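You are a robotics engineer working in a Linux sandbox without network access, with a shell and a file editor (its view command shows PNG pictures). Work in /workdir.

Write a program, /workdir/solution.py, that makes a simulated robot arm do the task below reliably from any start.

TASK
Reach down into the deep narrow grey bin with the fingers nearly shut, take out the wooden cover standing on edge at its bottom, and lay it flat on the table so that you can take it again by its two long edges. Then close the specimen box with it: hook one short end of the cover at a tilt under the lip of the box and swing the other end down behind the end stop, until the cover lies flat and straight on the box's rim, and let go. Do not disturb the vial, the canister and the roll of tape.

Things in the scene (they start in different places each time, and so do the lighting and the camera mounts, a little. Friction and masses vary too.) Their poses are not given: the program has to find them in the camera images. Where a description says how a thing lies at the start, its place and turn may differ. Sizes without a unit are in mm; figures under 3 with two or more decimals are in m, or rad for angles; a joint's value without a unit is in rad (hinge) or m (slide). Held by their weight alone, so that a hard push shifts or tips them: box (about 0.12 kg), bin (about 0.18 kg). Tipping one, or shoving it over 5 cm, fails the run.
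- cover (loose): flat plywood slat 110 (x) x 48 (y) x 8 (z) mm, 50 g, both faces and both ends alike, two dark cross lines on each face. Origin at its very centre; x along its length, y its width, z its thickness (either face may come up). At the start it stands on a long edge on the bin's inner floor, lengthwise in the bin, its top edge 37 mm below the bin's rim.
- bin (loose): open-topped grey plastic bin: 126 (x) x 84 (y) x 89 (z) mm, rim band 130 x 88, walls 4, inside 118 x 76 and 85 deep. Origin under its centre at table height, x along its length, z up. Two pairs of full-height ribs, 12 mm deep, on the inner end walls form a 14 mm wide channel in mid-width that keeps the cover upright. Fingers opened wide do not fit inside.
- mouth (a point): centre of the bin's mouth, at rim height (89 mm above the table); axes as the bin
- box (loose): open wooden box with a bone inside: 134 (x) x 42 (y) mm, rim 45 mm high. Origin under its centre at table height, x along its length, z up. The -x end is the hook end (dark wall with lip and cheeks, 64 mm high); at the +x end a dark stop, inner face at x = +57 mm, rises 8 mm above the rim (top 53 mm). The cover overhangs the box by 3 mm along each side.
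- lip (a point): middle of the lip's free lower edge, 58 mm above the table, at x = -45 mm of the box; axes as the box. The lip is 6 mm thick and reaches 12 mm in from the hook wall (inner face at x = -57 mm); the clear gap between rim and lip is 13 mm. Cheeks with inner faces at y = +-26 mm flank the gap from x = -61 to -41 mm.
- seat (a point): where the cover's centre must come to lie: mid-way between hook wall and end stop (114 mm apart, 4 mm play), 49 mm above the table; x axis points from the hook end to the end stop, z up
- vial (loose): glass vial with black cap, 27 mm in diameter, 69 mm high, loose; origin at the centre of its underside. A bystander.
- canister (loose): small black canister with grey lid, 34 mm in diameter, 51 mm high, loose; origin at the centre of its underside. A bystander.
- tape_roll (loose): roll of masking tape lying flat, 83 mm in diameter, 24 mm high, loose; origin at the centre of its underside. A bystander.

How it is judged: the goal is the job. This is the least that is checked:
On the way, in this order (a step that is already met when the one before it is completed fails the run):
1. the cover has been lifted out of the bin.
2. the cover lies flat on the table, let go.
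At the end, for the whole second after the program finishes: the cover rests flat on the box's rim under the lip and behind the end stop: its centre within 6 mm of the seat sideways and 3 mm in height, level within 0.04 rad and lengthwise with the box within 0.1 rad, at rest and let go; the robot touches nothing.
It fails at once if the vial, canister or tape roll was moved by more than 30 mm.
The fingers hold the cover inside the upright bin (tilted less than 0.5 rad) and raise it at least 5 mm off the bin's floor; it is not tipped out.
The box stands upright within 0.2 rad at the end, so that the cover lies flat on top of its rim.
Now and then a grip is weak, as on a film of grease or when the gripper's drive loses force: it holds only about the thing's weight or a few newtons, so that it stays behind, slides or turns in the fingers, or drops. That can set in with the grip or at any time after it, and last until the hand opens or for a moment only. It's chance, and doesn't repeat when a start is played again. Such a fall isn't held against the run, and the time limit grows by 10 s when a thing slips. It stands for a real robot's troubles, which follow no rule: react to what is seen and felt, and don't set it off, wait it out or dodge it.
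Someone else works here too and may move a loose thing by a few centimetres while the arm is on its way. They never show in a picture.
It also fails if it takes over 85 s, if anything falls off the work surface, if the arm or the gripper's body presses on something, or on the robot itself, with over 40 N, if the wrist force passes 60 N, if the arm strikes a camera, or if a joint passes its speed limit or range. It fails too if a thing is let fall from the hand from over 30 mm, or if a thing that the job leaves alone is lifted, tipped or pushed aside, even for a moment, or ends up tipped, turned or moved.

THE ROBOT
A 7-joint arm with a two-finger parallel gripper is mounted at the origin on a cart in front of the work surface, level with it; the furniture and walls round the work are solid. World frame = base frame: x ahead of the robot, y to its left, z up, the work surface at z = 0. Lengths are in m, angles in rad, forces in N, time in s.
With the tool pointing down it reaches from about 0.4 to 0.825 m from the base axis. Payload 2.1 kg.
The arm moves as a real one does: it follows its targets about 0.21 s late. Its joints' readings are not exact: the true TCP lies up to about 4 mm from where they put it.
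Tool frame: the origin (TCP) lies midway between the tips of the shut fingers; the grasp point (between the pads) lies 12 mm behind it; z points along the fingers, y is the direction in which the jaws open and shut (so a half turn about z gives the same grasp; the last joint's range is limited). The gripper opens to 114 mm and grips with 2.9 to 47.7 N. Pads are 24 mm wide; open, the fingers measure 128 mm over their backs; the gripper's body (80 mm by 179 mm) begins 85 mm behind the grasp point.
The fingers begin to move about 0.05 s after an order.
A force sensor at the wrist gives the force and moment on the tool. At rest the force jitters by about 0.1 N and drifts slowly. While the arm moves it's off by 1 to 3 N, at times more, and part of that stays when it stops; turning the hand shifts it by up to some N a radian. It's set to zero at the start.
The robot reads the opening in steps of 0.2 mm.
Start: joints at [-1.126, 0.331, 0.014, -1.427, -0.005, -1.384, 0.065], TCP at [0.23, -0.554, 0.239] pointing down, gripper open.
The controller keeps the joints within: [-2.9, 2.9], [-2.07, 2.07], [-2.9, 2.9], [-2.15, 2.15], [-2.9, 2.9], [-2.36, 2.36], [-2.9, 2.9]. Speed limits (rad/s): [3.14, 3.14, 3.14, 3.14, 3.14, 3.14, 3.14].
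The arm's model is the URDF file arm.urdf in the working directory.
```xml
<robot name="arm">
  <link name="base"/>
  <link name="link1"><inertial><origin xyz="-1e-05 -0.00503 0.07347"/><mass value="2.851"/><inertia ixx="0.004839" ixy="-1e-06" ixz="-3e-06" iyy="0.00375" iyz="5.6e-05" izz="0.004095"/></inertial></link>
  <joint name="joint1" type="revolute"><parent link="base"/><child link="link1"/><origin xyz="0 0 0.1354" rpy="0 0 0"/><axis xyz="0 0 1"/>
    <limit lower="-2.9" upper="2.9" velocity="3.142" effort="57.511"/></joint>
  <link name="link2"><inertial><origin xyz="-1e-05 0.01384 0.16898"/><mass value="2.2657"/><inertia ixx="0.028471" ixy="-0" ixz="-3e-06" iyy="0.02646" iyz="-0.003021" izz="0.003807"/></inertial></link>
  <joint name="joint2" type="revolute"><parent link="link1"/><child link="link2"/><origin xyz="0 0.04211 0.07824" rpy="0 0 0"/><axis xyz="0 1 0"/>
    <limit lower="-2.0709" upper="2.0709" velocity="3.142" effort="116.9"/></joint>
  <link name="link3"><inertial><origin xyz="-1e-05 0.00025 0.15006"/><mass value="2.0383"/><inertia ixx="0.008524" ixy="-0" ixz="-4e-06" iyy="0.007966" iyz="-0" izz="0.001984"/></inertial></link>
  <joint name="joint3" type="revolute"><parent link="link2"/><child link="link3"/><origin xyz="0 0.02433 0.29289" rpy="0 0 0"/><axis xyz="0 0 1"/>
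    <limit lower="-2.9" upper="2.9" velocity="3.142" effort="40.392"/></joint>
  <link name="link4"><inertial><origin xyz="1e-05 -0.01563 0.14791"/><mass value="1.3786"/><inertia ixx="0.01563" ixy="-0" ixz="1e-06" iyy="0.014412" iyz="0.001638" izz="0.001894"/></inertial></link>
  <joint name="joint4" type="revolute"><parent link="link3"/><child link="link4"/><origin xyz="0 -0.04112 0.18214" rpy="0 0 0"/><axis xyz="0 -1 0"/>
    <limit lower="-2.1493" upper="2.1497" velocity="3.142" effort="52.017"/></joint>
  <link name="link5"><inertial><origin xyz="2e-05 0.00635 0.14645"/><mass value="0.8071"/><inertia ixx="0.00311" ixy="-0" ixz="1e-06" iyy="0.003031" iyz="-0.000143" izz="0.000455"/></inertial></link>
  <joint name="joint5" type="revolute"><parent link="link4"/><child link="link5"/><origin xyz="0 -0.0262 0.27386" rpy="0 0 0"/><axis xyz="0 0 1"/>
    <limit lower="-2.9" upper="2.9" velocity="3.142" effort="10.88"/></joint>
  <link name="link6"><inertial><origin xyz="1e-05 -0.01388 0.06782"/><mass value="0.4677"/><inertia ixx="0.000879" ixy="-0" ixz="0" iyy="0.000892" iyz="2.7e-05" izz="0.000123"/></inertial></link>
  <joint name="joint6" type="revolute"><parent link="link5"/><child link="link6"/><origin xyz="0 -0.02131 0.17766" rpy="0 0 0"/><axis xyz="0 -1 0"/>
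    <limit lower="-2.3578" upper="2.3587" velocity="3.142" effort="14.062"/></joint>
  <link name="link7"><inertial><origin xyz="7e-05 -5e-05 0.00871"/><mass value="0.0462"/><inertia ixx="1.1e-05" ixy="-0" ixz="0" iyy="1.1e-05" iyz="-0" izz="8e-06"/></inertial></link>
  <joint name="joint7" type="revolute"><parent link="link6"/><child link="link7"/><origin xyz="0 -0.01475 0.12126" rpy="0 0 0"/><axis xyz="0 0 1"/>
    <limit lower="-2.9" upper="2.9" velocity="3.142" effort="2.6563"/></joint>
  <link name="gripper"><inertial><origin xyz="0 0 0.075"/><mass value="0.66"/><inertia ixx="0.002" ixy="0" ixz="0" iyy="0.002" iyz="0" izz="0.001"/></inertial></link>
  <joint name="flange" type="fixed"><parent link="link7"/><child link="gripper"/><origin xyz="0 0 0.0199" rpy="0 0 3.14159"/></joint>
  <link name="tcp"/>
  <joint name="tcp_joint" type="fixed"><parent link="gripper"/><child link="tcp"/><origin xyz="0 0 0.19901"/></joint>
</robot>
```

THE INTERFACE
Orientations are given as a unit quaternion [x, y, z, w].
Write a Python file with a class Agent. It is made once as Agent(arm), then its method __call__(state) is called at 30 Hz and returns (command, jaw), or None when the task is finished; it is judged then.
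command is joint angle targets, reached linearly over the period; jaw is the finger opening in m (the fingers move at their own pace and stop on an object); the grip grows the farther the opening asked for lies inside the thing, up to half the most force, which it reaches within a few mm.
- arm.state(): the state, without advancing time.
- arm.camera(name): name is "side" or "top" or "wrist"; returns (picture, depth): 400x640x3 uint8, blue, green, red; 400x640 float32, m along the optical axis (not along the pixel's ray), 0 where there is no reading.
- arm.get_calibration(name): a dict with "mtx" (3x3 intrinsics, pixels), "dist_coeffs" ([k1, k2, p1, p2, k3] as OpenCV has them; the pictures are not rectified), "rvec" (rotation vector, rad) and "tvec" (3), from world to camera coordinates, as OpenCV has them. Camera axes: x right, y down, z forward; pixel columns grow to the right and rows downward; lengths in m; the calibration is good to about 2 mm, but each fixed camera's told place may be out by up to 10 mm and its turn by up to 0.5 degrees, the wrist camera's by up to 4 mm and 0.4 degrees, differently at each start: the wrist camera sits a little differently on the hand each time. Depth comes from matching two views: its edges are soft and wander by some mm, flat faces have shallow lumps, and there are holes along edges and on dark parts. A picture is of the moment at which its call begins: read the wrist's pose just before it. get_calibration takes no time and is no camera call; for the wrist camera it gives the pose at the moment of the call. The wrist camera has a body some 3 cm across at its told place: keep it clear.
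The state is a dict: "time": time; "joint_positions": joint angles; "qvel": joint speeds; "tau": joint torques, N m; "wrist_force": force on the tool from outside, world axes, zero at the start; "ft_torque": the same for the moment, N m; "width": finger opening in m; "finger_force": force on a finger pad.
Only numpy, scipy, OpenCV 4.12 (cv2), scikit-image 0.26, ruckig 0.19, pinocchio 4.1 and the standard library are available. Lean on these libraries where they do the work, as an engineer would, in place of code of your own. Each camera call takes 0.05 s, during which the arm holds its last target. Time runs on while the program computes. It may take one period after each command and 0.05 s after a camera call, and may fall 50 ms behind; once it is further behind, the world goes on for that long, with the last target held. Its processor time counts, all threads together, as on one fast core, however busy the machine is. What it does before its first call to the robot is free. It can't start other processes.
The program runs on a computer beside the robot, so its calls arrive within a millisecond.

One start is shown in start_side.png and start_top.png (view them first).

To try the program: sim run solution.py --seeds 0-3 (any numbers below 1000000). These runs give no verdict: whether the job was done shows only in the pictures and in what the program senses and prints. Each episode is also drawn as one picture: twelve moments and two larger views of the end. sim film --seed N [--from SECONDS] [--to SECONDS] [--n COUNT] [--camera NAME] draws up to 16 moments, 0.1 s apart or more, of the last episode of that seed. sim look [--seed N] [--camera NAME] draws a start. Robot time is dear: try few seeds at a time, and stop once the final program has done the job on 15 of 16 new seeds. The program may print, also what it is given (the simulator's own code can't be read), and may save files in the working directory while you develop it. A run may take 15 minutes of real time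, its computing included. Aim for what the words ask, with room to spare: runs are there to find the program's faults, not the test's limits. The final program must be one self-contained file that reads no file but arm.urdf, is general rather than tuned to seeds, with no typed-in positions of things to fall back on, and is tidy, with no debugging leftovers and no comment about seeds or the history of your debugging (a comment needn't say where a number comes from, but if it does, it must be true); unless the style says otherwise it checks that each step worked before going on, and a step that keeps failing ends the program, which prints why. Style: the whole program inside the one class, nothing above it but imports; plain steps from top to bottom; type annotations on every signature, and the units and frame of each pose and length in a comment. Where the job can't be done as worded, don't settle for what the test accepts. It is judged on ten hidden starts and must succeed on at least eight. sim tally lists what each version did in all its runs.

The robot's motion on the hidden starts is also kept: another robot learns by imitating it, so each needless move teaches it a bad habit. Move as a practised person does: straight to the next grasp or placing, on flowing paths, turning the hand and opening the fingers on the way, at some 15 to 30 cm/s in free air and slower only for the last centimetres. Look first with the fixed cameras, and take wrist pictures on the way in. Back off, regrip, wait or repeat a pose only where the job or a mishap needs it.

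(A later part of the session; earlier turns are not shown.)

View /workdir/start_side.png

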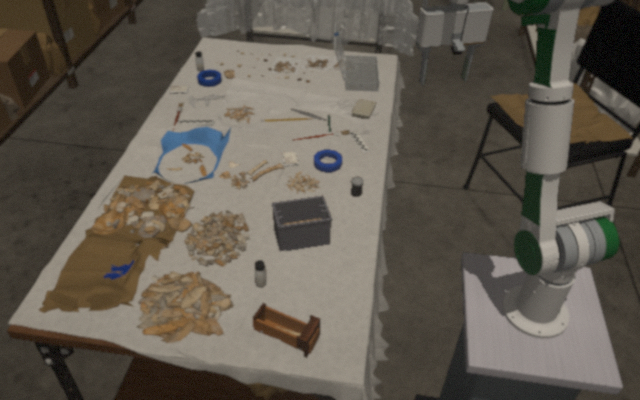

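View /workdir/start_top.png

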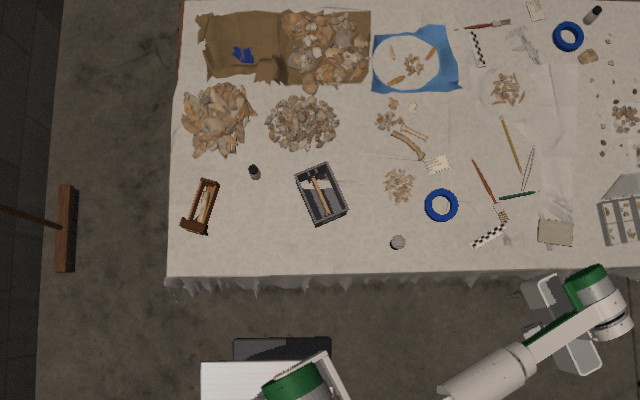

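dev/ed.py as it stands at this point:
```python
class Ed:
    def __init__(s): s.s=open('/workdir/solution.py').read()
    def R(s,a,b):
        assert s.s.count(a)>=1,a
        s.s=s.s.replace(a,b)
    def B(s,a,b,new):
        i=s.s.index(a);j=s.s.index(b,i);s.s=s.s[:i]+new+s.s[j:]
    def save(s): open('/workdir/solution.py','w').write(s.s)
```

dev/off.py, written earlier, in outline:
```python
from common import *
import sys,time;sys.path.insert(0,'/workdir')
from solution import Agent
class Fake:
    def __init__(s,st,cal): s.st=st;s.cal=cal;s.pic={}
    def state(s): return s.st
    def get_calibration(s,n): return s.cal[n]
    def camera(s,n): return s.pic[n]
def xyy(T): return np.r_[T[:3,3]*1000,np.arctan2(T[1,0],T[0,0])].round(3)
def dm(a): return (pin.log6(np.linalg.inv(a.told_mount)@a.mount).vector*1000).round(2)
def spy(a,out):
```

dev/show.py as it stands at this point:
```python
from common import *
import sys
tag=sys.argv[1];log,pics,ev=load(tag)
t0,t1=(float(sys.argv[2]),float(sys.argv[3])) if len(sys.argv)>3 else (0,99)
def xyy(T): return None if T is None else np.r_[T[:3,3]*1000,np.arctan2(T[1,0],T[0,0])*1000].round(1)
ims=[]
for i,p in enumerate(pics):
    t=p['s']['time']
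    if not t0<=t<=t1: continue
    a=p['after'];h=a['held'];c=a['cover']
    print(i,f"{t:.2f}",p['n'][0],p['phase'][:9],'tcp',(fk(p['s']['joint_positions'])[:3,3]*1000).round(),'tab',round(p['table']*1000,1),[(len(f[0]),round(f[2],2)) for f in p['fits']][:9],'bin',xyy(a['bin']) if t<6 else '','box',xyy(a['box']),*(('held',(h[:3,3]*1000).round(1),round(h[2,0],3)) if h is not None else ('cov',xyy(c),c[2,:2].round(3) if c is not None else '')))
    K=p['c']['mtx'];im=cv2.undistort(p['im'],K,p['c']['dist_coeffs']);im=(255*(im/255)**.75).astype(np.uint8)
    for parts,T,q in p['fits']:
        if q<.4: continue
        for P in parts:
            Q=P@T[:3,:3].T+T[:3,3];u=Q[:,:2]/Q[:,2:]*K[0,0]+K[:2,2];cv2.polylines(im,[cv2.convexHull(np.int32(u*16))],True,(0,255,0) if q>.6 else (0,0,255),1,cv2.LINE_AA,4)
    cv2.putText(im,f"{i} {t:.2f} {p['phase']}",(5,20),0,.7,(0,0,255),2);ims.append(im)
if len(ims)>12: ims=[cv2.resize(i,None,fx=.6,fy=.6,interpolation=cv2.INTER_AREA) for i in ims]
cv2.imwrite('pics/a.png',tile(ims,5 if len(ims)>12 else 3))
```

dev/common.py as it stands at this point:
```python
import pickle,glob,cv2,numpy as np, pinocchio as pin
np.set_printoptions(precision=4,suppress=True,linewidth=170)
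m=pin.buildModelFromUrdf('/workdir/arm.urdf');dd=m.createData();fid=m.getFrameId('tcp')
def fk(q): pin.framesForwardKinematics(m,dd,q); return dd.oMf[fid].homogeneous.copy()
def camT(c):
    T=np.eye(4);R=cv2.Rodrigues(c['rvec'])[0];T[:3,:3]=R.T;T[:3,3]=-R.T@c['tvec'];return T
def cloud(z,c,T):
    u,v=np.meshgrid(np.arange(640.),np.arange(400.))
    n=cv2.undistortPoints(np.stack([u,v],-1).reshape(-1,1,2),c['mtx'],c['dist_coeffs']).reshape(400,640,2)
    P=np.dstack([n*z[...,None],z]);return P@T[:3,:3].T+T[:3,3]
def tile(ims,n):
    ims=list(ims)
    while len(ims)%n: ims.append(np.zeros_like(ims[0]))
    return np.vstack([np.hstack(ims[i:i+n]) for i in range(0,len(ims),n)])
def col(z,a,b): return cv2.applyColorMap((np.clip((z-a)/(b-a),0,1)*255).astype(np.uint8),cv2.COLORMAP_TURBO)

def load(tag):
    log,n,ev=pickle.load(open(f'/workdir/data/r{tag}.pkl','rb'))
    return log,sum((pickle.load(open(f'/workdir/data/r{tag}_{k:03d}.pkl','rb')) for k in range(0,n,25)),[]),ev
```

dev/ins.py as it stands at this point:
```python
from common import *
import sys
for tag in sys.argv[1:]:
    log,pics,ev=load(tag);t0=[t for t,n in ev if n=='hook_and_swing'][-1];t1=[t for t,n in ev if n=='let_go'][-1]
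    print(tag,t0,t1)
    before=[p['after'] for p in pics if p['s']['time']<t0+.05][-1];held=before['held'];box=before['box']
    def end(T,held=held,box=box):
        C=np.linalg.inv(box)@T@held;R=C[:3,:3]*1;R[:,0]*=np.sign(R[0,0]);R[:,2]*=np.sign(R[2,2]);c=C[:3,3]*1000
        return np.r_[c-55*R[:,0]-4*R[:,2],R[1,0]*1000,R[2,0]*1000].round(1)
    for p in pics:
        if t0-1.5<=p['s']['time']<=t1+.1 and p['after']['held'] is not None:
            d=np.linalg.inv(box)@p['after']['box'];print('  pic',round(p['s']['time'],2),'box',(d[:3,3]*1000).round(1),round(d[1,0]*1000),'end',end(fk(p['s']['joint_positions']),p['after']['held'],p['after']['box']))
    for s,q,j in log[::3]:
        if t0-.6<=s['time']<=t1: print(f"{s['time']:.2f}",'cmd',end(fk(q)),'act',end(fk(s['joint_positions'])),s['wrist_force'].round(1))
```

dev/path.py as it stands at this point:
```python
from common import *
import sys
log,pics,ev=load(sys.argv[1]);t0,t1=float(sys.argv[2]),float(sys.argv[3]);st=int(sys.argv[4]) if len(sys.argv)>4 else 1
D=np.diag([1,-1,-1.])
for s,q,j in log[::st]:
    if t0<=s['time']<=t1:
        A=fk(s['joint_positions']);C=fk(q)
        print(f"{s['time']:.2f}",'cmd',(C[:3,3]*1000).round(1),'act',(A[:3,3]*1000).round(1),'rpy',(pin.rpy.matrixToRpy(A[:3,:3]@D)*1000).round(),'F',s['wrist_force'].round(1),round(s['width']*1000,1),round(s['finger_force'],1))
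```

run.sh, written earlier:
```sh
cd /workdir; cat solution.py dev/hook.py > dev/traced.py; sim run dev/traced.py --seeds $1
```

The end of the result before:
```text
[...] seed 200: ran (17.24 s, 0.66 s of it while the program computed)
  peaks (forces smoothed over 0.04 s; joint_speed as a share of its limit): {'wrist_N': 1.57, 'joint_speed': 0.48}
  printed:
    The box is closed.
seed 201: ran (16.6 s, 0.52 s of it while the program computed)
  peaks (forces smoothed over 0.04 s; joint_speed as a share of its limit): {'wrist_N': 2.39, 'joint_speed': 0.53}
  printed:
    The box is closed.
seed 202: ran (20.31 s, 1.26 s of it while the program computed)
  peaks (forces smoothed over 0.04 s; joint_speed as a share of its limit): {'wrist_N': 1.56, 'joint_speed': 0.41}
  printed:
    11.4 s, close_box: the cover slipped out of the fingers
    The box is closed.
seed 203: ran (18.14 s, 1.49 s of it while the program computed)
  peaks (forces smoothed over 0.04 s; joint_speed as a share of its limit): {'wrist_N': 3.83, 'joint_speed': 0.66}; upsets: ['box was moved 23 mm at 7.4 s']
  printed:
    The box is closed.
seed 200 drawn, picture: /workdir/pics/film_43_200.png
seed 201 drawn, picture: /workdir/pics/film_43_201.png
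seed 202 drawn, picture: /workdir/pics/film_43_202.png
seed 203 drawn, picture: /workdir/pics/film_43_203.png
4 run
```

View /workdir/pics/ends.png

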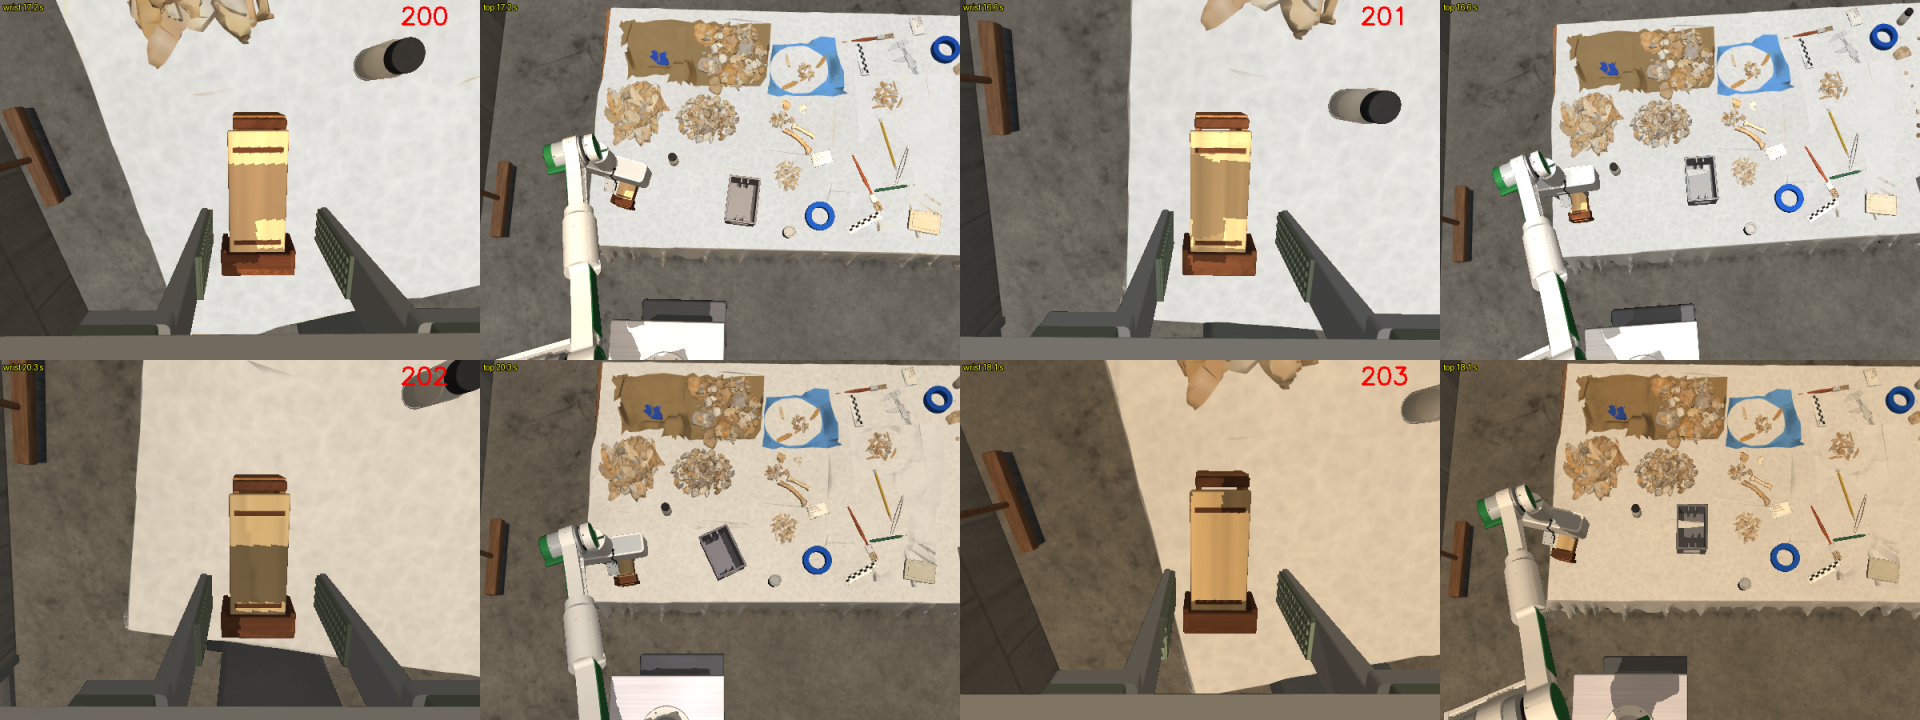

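```bash
cd /workdir && sim film --seed 202 --from 10.3 --to 13.6 --n 16 --camera wrist; sim tally | tail -4
```

```text
picture: /workdir/pics/part_1_202.png
version 7, dev/faulty.py: 7 runs, on seeds 0-6; peak wrist force 7 N, highest fall 83 mm, largest shift of a thing to be left alone 1 mm
version 8, dev/gap.py: 1 runs, on seeds 7; peak wrist force 2 N, highest fall 0 mm, largest shift of a thing to be left alone 1 mm
version 9, solution.py: 5 runs, on seeds 100-104; peak wrist force 2 N, highest fall 1 mm, largest shift of a thing to be left alone 0 mm
version 10, solution.py as it stands: 4 runs, on seeds 200-203; peak wrist force 4 N, highest fall 1 mm, largest shift of a thing to be left alone 2 mm
```

View /workdir/pics/part_1_202.png

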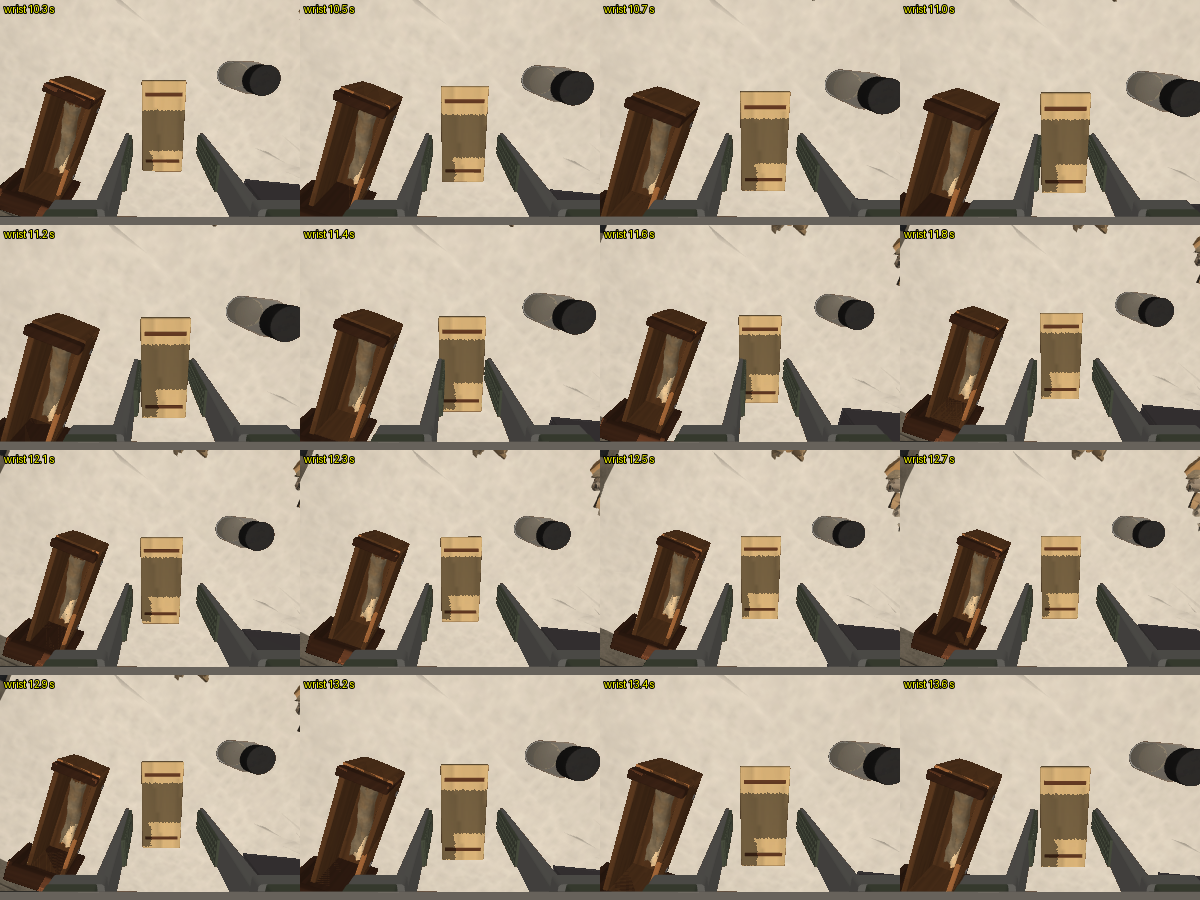

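```bash
cd /workdir && sim film --seed 203 --from 2.6 --to 5.6 --n 16 --camera wrist; cat dev/binshift.py
```

View /workdir/pics/film_43_203.png

```text
picture: /workdir/pics/part_2_203.png
from off import *
for tag in sys.argv[1:]:
    log,pics,ev=load(tag)
    arm=Fake(pics[0]['s'],{'wrist':pics[1]['c'],'top':pics[0]['c']});arm.st=pics[1]['s'];a=Agent(arm);o=[];spy(a,o)
    for p in pics:
        if p['n']!='wrist' or p['after']['bin'] is None: continue
        arm.st=p['s'];arm.pic['wrist']=(p['im'],p['z']);a.mount=p['mount'];a.held=p['after']['held'];a.bin=p['after']['bin'];b=a.bin;v=a.look('wrist');o.clear()
        if a.held is not None: v=a.hiding(v,a.outlines(v,v.hand@a.held,a.solid(a.COVER_BLOCKS)))
        a.follow_bin(v)
        if o: print(tag,round(p['s']['time'],2),o,xyy(np.linalg.inv(b)@a.bin))
```

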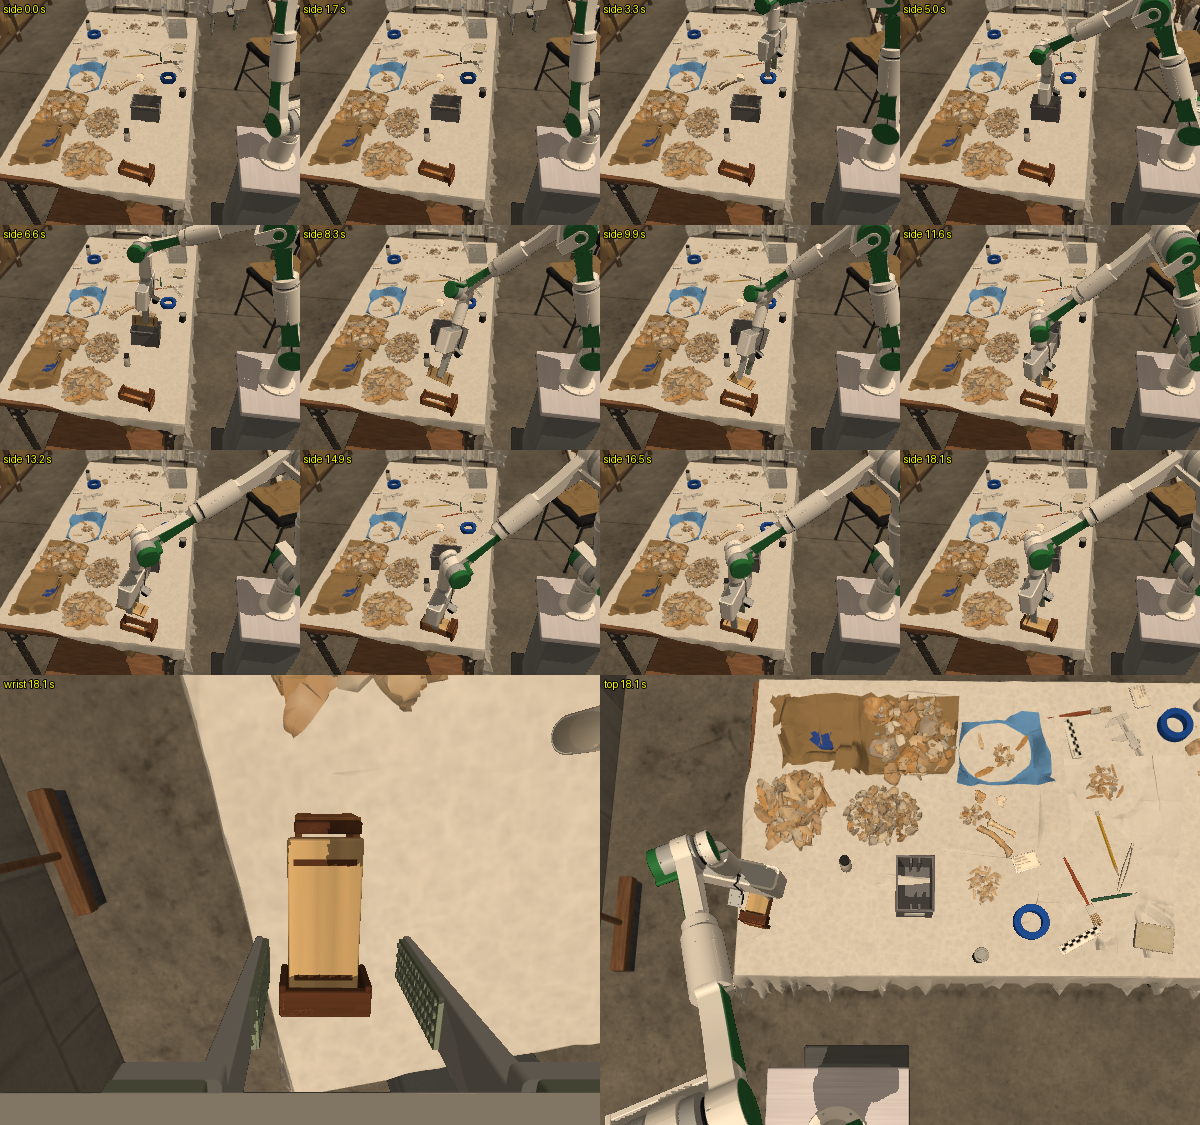

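```bash
cd /workdir && cp solution.py dev/v10.py && python3 - <<'E'
import sys;sys.path.insert(0,'dev')
from ed import Ed
e=Ed()
e.R("from scipy.signal import correlate\n","from scipy.fft import irfft2, rfft2\n")
e.B("        best = (0.45, None)\n        for yaw in yaws:","            if match.max() > best[0]:",
'''        scene = rfft2(np.array([heights, seen, heights ** 2]))
        strict = 1.0 if around is None else 0.3  # how much the walls that are out of view count against a match
        best = (0.45, None)
        for yaw in yaws:
            turn = cv2.getRotationMatrix2D((half, half), np.degrees(yaw), 1)
            shape, mask = (cv2.warpAffine(plan, turn, plan.shape) for plan in (upright, ground))
            overlap, in_view, mapped = scene * rfft2(np.array([shape, shape ** 2, mask]), heights.shape).conj()
            overlap, total = irfft2([overlap, (1 - strict) * in_view + mapped], heights.shape)[:, :-2 * half, :-2 * half]
            match = 2 * overlap / (total + strict * (shape ** 2).sum())
''')
e.save()
E
cat > dev/cmp.py <<'E'
from off import *
import v10
for f in sorted(glob.glob('data/g*.pkl')):
    d=pickle.load(open(f,'rb'));o=[]
    for A in (v10.Agent,Agent):
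        arm=Fake(d['state'],{n:d[n][1] for n in('top','wrist')});arm.pic={n:d[n][0] for n in('top','wrist')}
        a=A(arm);t=time.process_time();a.survey();t=time.process_time()-t;v=a.look('top');t1=time.process_time()
        r=a.search(v,a.BOX_WALLS,a.yaw(a.box)+np.arange(-.5,.51,.1),around=a.pose(.02,.01)@a.box)
        o+=[round(t*1000),round((time.process_time()-t1)*1000),xyy(a.bin),xyy(a.box),xyy(r)]
    print(o[0],o[5],o[1],o[6],[np.allclose(o[i],o[i+5]) for i in(2,3,4)])
E
OPENBLAS_NUM_THREADS=1 python3 dev/cmp.py; awk '{ if (length($0)>120) print FNR": "$0 }' solution.py
```

```text
282 124 9 4 [True, True, True]
273 124 10 4 [True, True, True]
285 119 10 4 [True, True, True]
266 123 9 4 [True, True, True]
277 120 9 4 [True, True, True]
268 122 8 4 [True, True, True]
267 123 9 4 [True, True, True]
265 125 9 4 [True, True, True]
765:             overlap, total = irfft2([overlap, (1 - strict) * in_view + mapped], heights.shape)[:, :-2 * half, :-2 * half]
```

```bash
cd /workdir && python3 - <<'E'
import sys;sys.path.insert(0,'dev')
from ed import Ed
e=Ed()
e.B("            overlap, total = irfft2(","            if match.max() > best[0]:",
'''            overlap, total = irfft2([overlap, (1 - strict) * in_view + mapped], heights.shape)
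            match = (2 * overlap / (total + strict * (shape ** 2).sum()))[:-2 * half, :-2 * half]
''')
e.save()
E
OPENBLAS_NUM_THREADS=1 python3 dev/cmp.py | head -3; bash dev/run.sh 203
```

```text
271 129 9 5 [True, True, True]
266 124 9 4 [True, True, True]
276 121 9 4 [True, True, True]
seed 203: ran (16.7 s, 0.08 s of it while the program computed)
  peaks (forces smoothed over 0.04 s; joint_speed as a share of its limit): {'wrist_N': 4.88, 'joint_speed': 0.49}; upsets: ['box was moved 23 mm at 6.1 s']
  printed:
    The box is closed.
    85919 0.0:take_cover 4.0:lay_down 4.0:lift 9.0:take_cover 10.2:carry_to_box 10.2:lift 12.5:hook_and_swing 14.4:let_go
    seat mm [-0.5  0.8 -0.3] tilt [0.    0.007] yaw 0.003 mount [ 0.1 -0.7 -2.7 -0.1 -0.1  0. ]
seed 203 drawn, picture: /workdir/pics/film_44_203.png
1 run
```

```bash
cd /workdir && python3 dev/show.py 85919; python3 - <<'E'
import sys;sys.path.insert(0,'/workdir/dev')
from common import *
log,pics,ev=load('85919')
F=np.array([s['wrist_force'] for s,q,j in log]);t=np.array([s['time'] for s,q,j in log])
from scipy.ndimage import median_filter
d=np.linalg.norm(F-median_filter(F,(31,1)),axis=1)
print([(round(a,2),round(b,1)) for a,b in zip(t,d) if b>2.2])
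E
python3 dev/ins.py 85919; sim tally | tail -2
```

```text
0 0.00 t  tcp [ 232. -552.  234.] tab 0.0 [] bin [ 552. -160.    0. 3100.] box [ 544.   180.     0.  -141.6] cov [ 552. -160.   28. 3100.] [0. 1.]
1 0.83 w take_cove tcp [ 281. -493.  220.] tab -1.4 [(4, 0.5)] bin [ 552. -160.    0. 3100.] box [ 544.   180.     0.  -141.6] cov [ 552. -160.   28. 3100.] [0. 1.]
2 1.38 w take_cove tcp [ 368. -386.  196.] tab -3.9 [(4, 0.66)] bin [ 552. -160.    0. 3100.] box [ 544.   180.     0.  -141.6] cov [ 552. -160.   28. 3100.] [0. 1.]
3 1.83 w take_cove tcp [ 437. -302.  178.] tab -5.6 [(4, 0.66), (2, 0.24), (2, 0.49), (2, 1.0), (1, 0.5)] bin [ 554.3 -171.1   -8.  3133.8] box [ 544.   180.     0.  -141.6] cov [ 554.3 -171.1   20.  3133.8] [0. 1.]
4 2.22 w take_cove tcp [ 493. -233.  162.] tab -7.2 [(4, 0.8), (2, 1.0), (1, 0.94)] bin [ 554.3 -171.4   -8.  3133.7] box [ 544.   180.     0.  -141.6] cov [ 557.5 -171.4   20.2 3133.7] [0. 1.]
5 2.57 w take_cove tcp [ 543. -183.  145.] tab -6.6 [(4, 0.62), (2, 1.0), (1, 0.96)] bin [ 553.8 -171.5   -7.6 3134.5] box [ 544.   180.     0.  -141.6] cov [ 557.  -171.7   20.9 3134.5] [0. 1.]
6 2.92 w take_cove tcp [ 556. -173.  106.] tab -6.5 [(4, 0.28), (2, 1.0), (1, 1.0)] bin [ 553.3 -171.4   -7.1 3134.6] box [ 544.   180.     0.  -141.6] cov [ 557.  -172.    21.3 3134.6] [0. 1.]
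7 3.20 w take_cove tcp [ 557. -172.   68.] tab -6.3 [(4, 0.11), (2, 1.0), (1, 1.0)] bin [ 553.2 -171.3   -7.  3135.4] box [ 544.   180.     0.  -141.6] cov [ 557.  -171.9   21.5 3135.5] [0. 1.]
8 3.95 t lay_down tcp [ 558. -172.   24.] tab -6.3 [] bin [ 553.2 -171.3   -7.  3135.4] box [ 544.   180.     0.  -141.6] held [-0.7  0.   2.8] 0.001
9 5.10 w lift tcp [ 552. -160.  135.] tab -6.5 [(1, 0.95)] bin [ 553.2 -171.3   -7.  3135.4] box [ 544.   180.     0.  -141.6] held [-2.3  0.   2.9] -0.009
10 5.55 w lift tcp [552. -71. 140.] tab -6.9 [(1, 0.99), (6, 0.0), (6, 0.18), (6, 0.99)] bin [ 553.2 -171.3   -7.  3135.4] box [ 541.7  163.1   -7.  -224.6] held [-2.5  0.1  2.8] -0.009
11 5.77 w lift tcp [553. -19. 141.] tab -6.8 [(1, 0.99), (6, 1.0)] bin [ 553.2 -171.3   -7.  3135.4] box [ 541.7  163.4   -6.9 -223.5] held [-2.5  0.2  3. ] -0.008
12 6.12 w lift tcp [552.  52. 139.] tab -6.7 [(1, 0.99), (6, 0.0), (6, 0.01), (6, 0.88)] bin  box [ 529.9  184.7   -6.8 -222.9] held [-2.5  0.2  2.9] -0.008
13 6.47 w lift tcp [551.  78. 102.] tab -6.4 [(1, 0.97), (6, 0.81)] bin  box [ 529.8  184.7   -6.4 -223.1] held [-2.6  0.2  3. ] -0.012
14 6.68 w lift tcp [551.  80.  73.] tab -6.3 [(1, 0.99), (6, 0.77), (6, 0.84), (6, 0.83)] bin  box [ 529.3  186.    -6.4 -207.9] held [-2.5  0.2  2.9] -0.01
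15 9.00 w lift tcp [546.  73.  31.] tab -6.3 [(4, 0.91), (1, 1.0), (6, 0.68), (6, 0.82), (6, 0.52)] bin  box [ 529.9  182.2   -6.7 -217.9] cov [549.9  65.8  -2.3  10.5] [0. 0.]
16 9.38 w take_cove tcp [548.  66.  29.] tab -5.0 [(4, 0.9), (1, 1.0), (6, 0.91)] bin  box [ 530.4  182.2   -5.9 -217.9] cov [550.4  65.6  -1.1  10.8] [0. 0.]
17 11.10 w lift tcp [551.  69.  99.] tab -5.0 [(1, 1.0), (6, 1.0)] bin  box [ 531.   181.6   -5.2 -216. ] held [ 0.5 -0.1 -1.4] -0.009
18 11.45 w lift tcp [554. 113. 115.] tab -5.2 [(1, 1.0), (6, 1.0)] bin  box [ 531.5  181.2   -5.  -216.7] held [ 0.5 -0.1 -1.6] -0.01
19 11.87 w lift tcp [558. 173. 114.] tab -5.2 [(1, 1.0), (6, 1.0)] bin  box [ 531.8  181.1   -5.1 -218.2] held [ 0.5 -0.1 -1.5] -0.007
20 12.22 w lift tcp [558. 176.  91.] tab -5.1 [(1, 1.0), (6, 1.0)] bin  box [ 531.7  181.1   -5.2 -218.4] held [ 0.5 -0.1 -1.5] -0.006
21 12.53 w lift tcp [558. 176.  70.] tab -5.1 [(1, 1.0)] bin  box [ 531.7  181.1   -5.2 -218.4] held [ 0.4 -0.  -1.4] -0.009
22 13.58 w hook_and_ tcp [531. 181.  52.] tab -4.8 [(1, 1.0), (6, 1.0)] bin  box [ 532.   181.1   -4.5 -215.3] held [ 0.1 -0.1 -1.6] -0.006
23 13.83 w hook_and_ tcp [532. 181.  49.] tab -4.9 [(1, 1.0), (6, 1.0)] bin  box [ 531.8  181.2   -4.5 -215.2] held [ 0.4 -0.1 -1.4] -0.002
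24 15.35 w let_go tcp [532. 181.  99.] tab -5.0 [(1, 0.99), (6, 0.62), (6, 0.61), (6, 0.62)] bin  box [ 531.8  181.2   -4.5 -215.2] cov [ 531.5  182.1   44.2 -212.4] [-0.001 -0.007]
[(np.float64(0.73), np.float64(2.8)), (np.float64(0.77), np.float64(2.6)), (np.float64(0.95), np.float64(2.4)), (np.float64(1.22), np.float64(2.6)), (np.float64(1.35), np.float64(2.9)), (np.float64(1.38), np.float64(3.4)), (np.float64(1.95), np.float64(3.2)), (np.float64(2.05), np.float64(2.2)), (np.float64(4.17), np.float64(2.7)), (np.float64(5.42), np.float64(2.7)), (np.float64(5.45), np.float64(2.3)), (np.float64(10.2), np.float64(3.2)), (np.float64(10.23), np.float64(4.0)), (np.float64(10.27), np.float64(4.9)), (np.float64(10.3), np.float64(5.0)), (np.float64(10.33), np.float64(5.2)), (np.float64(10.37), np.float64(4.8)), (np.float64(10.5), np.float64(2.4)), (np.float64(10.57), np.float64(2.8)), (np.float64(10.77), np.float64(2.2)), (np.float64(11.57), np.float64(3.7))]
85919 12.5 14.4
  pic 11.1 box [-0.8  0.4 -0. ] 2 end [  -9.2 -116.9  100.5  214.3   16.2]
  pic 11.45 box [-0.2  0.1  0.1] 2 end [-17.3 -68.6 113.4 121.7  70.1]
  pic 11.87 box [0.1 0.  0.1] 0 end [-26.2  -2.8 108.5   9.5 139.6]
  pic 12.22 box [-0.  0.  0.] 0 end [-26.5   0.4  85.8   1.7 145.2]
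  pic 12.53 box [-0.  0.  0.] 0 end [-26.3   0.4  63.9   2.  151.2]
  pic 13.58 box [0.3 0.1 0.6] 3 end [-54.9   0.3  46.7  -2.5 134.7]
  pic 13.83 box [0.1 0.2 0.7] 3 end [-54.3   0.1  46.3  -4.5  90. ]
11.98 cmd [-26.1  -0.1  86.3   2.9 149.7] act [-26.6  -0.5 101.4   5.8 145.2] [ 0.6 -0.7 -0.9]
12.08 cmd [-26.   -0.1  78.2   1.8 151.2] act [-26.6   0.   95.2   4.  146.8] [ 1.4 -0.4 -0.6]
12.18 cmd [-26.   -0.1  70.2   1.8 151.2] act [-26.6   0.3  88.    3.  148.2] [ 1.  -0.6 -0.6]
12.33 cmd [-26.   -0.1  62.2   1.4 152. ] act [-26.6   0.1  76.9   2.1 149. ] [-0.1 -0.6 -0.4]
12.43 cmd [-26.1  -0.1  54.1   1.  152.7] act [-26.2   0.2  70.8   2.  150.3] [ 0.5 -0.  -0.2]
12.53 cmd [-26.1  -0.1  47.8   1.  152.7] act [-26.3   0.4  63.9   2.  151.2] [ 1.3 -0.5 -0.5]
12.68 cmd [-28.2  -0.   46.7   0.2 150.1] act [-26.5   0.1  54.    1.6 151.5] [ 1.3 -0.2 -0.4]
12.78 cmd [-33.1  -0.   46.8   0.  149.4] act [-26.7  -0.2  50.3   0.5 151.6] [ 0.9 -0.4 -0.2]
12.88 cmd [-38.1  -0.   46.8   0.  149.4] act [-27.8  -0.9  48.6  -1.9 151.4] [ 0.6 -0.5 -0.1]
12.98 cmd [-43.1  -0.   46.8   0.  149.4] act [-31.7  -1.3  47.1  -2.3 149.5] [ 0.6  0.3 -0.4]
13.08 cmd [-48.1  -0.   46.8   0.  149.4] act [-36.3  -0.8  47.   -1.5 149.6] [ 0.6 -1.1 -0.3]
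13.18 cmd [-52.9  -0.   46.8   0.  149.4] act [-41.2  -0.4  47.1  -0.9 149.9] [ 1.  -0.5 -0.3]
13.28 cmd [-54.7   0.   46.8  -0.  149.3] act [-46.2  -0.1  47.2  -0.4 150. ] [ 1.1 -1.  -0.6]
13.38 cmd [-54.8   0.   46.7  -0.  140. ] act [-50.6   0.2  47.2   0.5 149.8] [ 0.8 -0.7 -0.9]
13.48 cmd [-55.    0.   46.5  -0.  116.4] act [-52.3   1.7  47.1   2.6 149.4] [ 1.6  0.4 -0.8]
13.58 cmd [-55.1  -0.   46.3   0.1  91.6] act [-54.3   0.2  46.9   1.5 138.3] [ 1.2 -0.8 -0.8]
13.73 cmd [-54.8  -0.1  46.2   3.2  69.5] act [-54.   -0.1  46.8  -0.  114.8] [ 1.3 -0.4 -0.2]
13.83 cmd [-54.8  -0.2  46.    4.   45.3] act [-54.   -0.1  46.5   0.7  96.7] [ 0.4 -0.2 -0.5]
13.98 cmd [-55.1  -0.2  45.8   5.   22.9] act [-54.   -0.3  46.1   2.5  68.5] [ 0.9 -0.8 -0.7]
14.08 cmd [-55.2  -0.2  45.7   5.2   7.9] act [-54.2  -0.4  45.9   3.4  49.9] [ 0.5 -0.9 -0.3]
14.18 cmd [-55.2  -0.2  45.7   5.2   6.7] act [-54.4  -0.4  45.7   4.   31.2] [ 0.6 -0.6 -1.1]
14.28 cmd [-55.2  -0.2  45.7   5.2   6.7] act [-54.2  -1.1  45.6   2.9  18.2] [ 0.3  0.6 -0.7]
14.38 cmd [-55.2  -0.2  45.7   5.2   6.7] act [-54.5  -0.8  45.6   3.3  11.5] [-0.2 -0.1 -0.3]
version 11, dev/traced.py: 1 runs, on seeds 203; peak wrist force 5 N, highest fall 0 mm, largest shift of a thing to be left alone 0 mm
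The program as it stands hasn't run.
```

```bash
cd /workdir && python3 dev/path.py 85919 9.7 10.5 2; cat > dev/mz.py <<'E'
from off import *
for tag in sys.argv[1:]:
    log,pics,ev=load(tag);w=[p for p in pics if p['n']=='wrist']
    told=np.linalg.inv(fk(w[0]['s']['joint_positions']))@camT(w[0]['c']);print(tag,'told',told[:3,3]*1000)
    for p in w:
        for parts,T,q in p['fits']:
            if len(parts)==4: print('  ',round(p['s']['time'],2),round(p['s']['width']*1000,1),round(q,2),(pin.log6(np.linalg.inv(T)).vector*1000).round(1))
E
python3 dev/mz.py 85919 93463 68668 88082; python3 dev/show.py 85919 0.5 9.5 >/dev/null
```

View /workdir/pics/a.png

```text
9.73 cmd [550.4  65.6  -3.1] act [549.6  65.7   4.3] rpy [ 0.  2. 10.] F [ 1.4 -0.2  0. ] 65.9 0.0
9.80 cmd [550.4  65.6  -3.1] act [549.7  65.6   1. ] rpy [ 0.  2. 10.] F [ 1.8 -0.3 -1.2] 65.9 0.0
9.87 cmd [550.4  65.6  -3.1] act [549.9  65.6  -0.9] rpy [ 0.  1. 10.] F [ 1.  -0.1 -0.7] 65.9 0.0
9.93 cmd [550.4  65.6  -3.1] act [550.1  65.5  -1.8] rpy [ 0.  1. 10.] F [ 1.  -0.2 -0.5] 65.9 0.0
10.00 cmd [550.4  65.6  -3.1] act [550.  65.  -2.] rpy [-1.  1. 11.] F [ 0.9 -1.3  0.6] 63.1 0.5
10.07 cmd [550.4  65.6  -3.1] act [549.8  63.4  -2. ] rpy [-2.  2. 12.] F [ 1.1 -1.4  1.3] 55.7 0.6
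10.13 cmd [550.4  65.6  -3.1] act [549.6  62.2  -2. ] rpy [-4.  3. 12.] F [ 0.5 -1.8  1.9] 47.8 24.1
10.20 cmd [550.4  65.6  -2.8] act [549.7  62.6  -2.1] rpy [-4.  3. 12.] F [-0.1 -1.7  2.7] 47.8 24.2
10.27 cmd [550.4  65.6  -0.8] act [549.8  62.7  -2.1] rpy [-4.  2. 13.] F [-0.6 -2.3  4.2] 47.8 24.4
10.33 cmd [550.4  65.6   4.7] act [550.1  63.   -2.1] rpy [-5.  2. 14.] F [-0.4 -2.3  4.4] 47.8 24.5
10.40 cmd [550.4  65.6  14.1] act [550.3  63.4  -2. ] rpy [-3.  1. 13.] F [ 0.7 -2.   0.5] 47.8 24.1
10.47 cmd [550.4  65.6  26.4] act [549.9  67.2  -0.9] rpy [5. 0. 0.] F [ 0.6  0.2 -1.8] 47.8 23.8
85919 told [  82.6126  -17.0974 -178.7325]
   0.83 113.5 0.5 [ 2.2 -4.2 -1.   0.1  1.2 -0.2]
   1.38 113.5 0.66 [ 0.1 -1.4 -0.5  0.4  0.1 -0.1]
   1.83 72.0 0.66 [ 0.  -0.5 -3.5 -0.2 -0.1 -0.3]
   2.22 24.5 0.8 [ 0.2 -0.6 -1.3  0.1 -0.   0. ]
   2.57 23.1 0.62 [ 0.2 -0.8 -1.   0.2  0.1  0.1]
   2.92 23.1 0.28 [ 0.1 -0.9 -0.4  0.1  0.2 -0. ]
   3.2 23.1 0.11 [ 0.7  0.1 -0.1 -0.2  0.1  0. ]
   9.0 65.9 0.91 [ 0.  -0.6 -3.5 -0.3 -0.2  0. ]
   9.38 65.9 0.9 [ 0.  -0.5 -3.6 -0.3 -0.2  0.1]
93463 told [  82.6154  -17.1031 -178.7316]
   0.89 113.5 0.93 [ 0.1  1.3 -2.9 -0.1  0.6  0.1]
   1.23 113.5 0.92 [ 0.1  1.2 -2.2  0.2 -0.2 -0.4]
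   1.68 72.0 0.82 [ 0.4  1.2 -1.8  0.1  0.1 -0.1]
   2.18 26.1 0.77 [ 0.4  1.2 -1.4 -0.1  0.8  0.2]
   2.53 26.1 0.58 [ 0.5  0.8 -0.4  0.3  0.7  0.3]
   2.88 26.1 0.41 [ 0.6  1.  -0.4 -0.3  0.3 -0. ]
   3.13 26.1 0.29 [ 0.5  1.  -0.6 -0.3  0.3 -0. ]
   8.87 65.9 0.76 [ 0.4  1.1 -2.5 -0.3 -0.3  0.1]
   9.31 65.9 0.8 [ 0.4  1.1 -2.4 -0.2 -0.2  0.1]
   13.53 65.9 0.82 [ 0.4  1.1 -2.4 -0.1  0.   0.2]
   13.88 65.9 0.67 [ 0.4  1.1 -2.4 -0.2  0.1  0.2]
   14.22 65.9 0.64 [ 0.3  1.1 -2.3 -0.2  0.3  0.3]
   14.57 65.9 0.66 [ 0.3  1.1 -2.4 -0.   0.5  0.4]
   17.21 65.9 0.66 [ 0.2  1.1 -2.4 -0.   0.6  0.5]
   17.46 65.9 0.69 [ 0.3  1.1 -2.4  0.   0.5  0.5]
   20.12 65.9 0.64 [ 0.3  1.1 -2.4 -0.   0.6  0.5]
   20.37 65.9 0.68 [ 0.3  1.2 -2.4  0.   0.5  0.4]
68668 told [  82.6192  -17.1014 -178.7308]
   0.91 113.5 0.96 [ 1.3 -0.1 -0.8  1.1  0.2 -0. ]
   1.66 113.5 0.96 [ 1.3 -0.1 -0.7  1.1  0.1  0. ]
   2.41 113.5 0.97 [ 1.3 -0.2 -0.6  1.4 -0.1  0.2]
   2.99 72.0 0.95 [ 1.5 -0.3 -0.1  1.1 -0.1  0. ]
   3.5 23.1 0.86 [ 1.7 -0.5  0.7  0.7 -0.4  0.1]
   3.85 23.1 0.69 [ 1.7 -0.6  0.8  0.6 -0.   0.4]
   4.2 23.1 0.55 [ 1.6 -0.7  0.9  0.2 -0.3 -0.1]
   4.45 23.1 0.48 [ 1.5 -0.7  0.3  0.2  0.5  0.2]
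   9.98 65.9 0.88 [ 1.4 -0.6  0.3  0.4  0.3  0.3]
   10.33 65.9 0.89 [ 1.4 -0.6  0.2  0.5  0.2  0.3]
88082 told [  82.6151  -17.1009 -178.7283]
   0.93 113.5 0.92 [-0.8 -0.5  0.4  0.7  0.2  0.2]
   1.38 113.5 0.92 [-0.8 -0.6  0.4  1.  -0.   0.4]
   1.82 72.0 0.83 [-0.8 -0.6  1.   0.7  0.1  0.4]
   2.3 26.1 0.82 [-0.7 -0.7  0.9  1.   0.5  0.6]
   2.65 26.1 0.64 [-0.8 -0.7  0.3  0.9  0.6  0.5]
   3.0 26.1 0.44 [-0.8 -0.7  0.2  0.2  0.4  0.2]
   3.22 26.1 0.36 [-0.8 -0.6 -0.1  0.1  0.5  0.3]
   9.22 65.9 0.9 [-0.9 -0.8  1.3  1.   0.7  0.8]
   9.57 65.9 0.92 [-0.8 -0.8  1.3  1.1  0.5  0.8]
```

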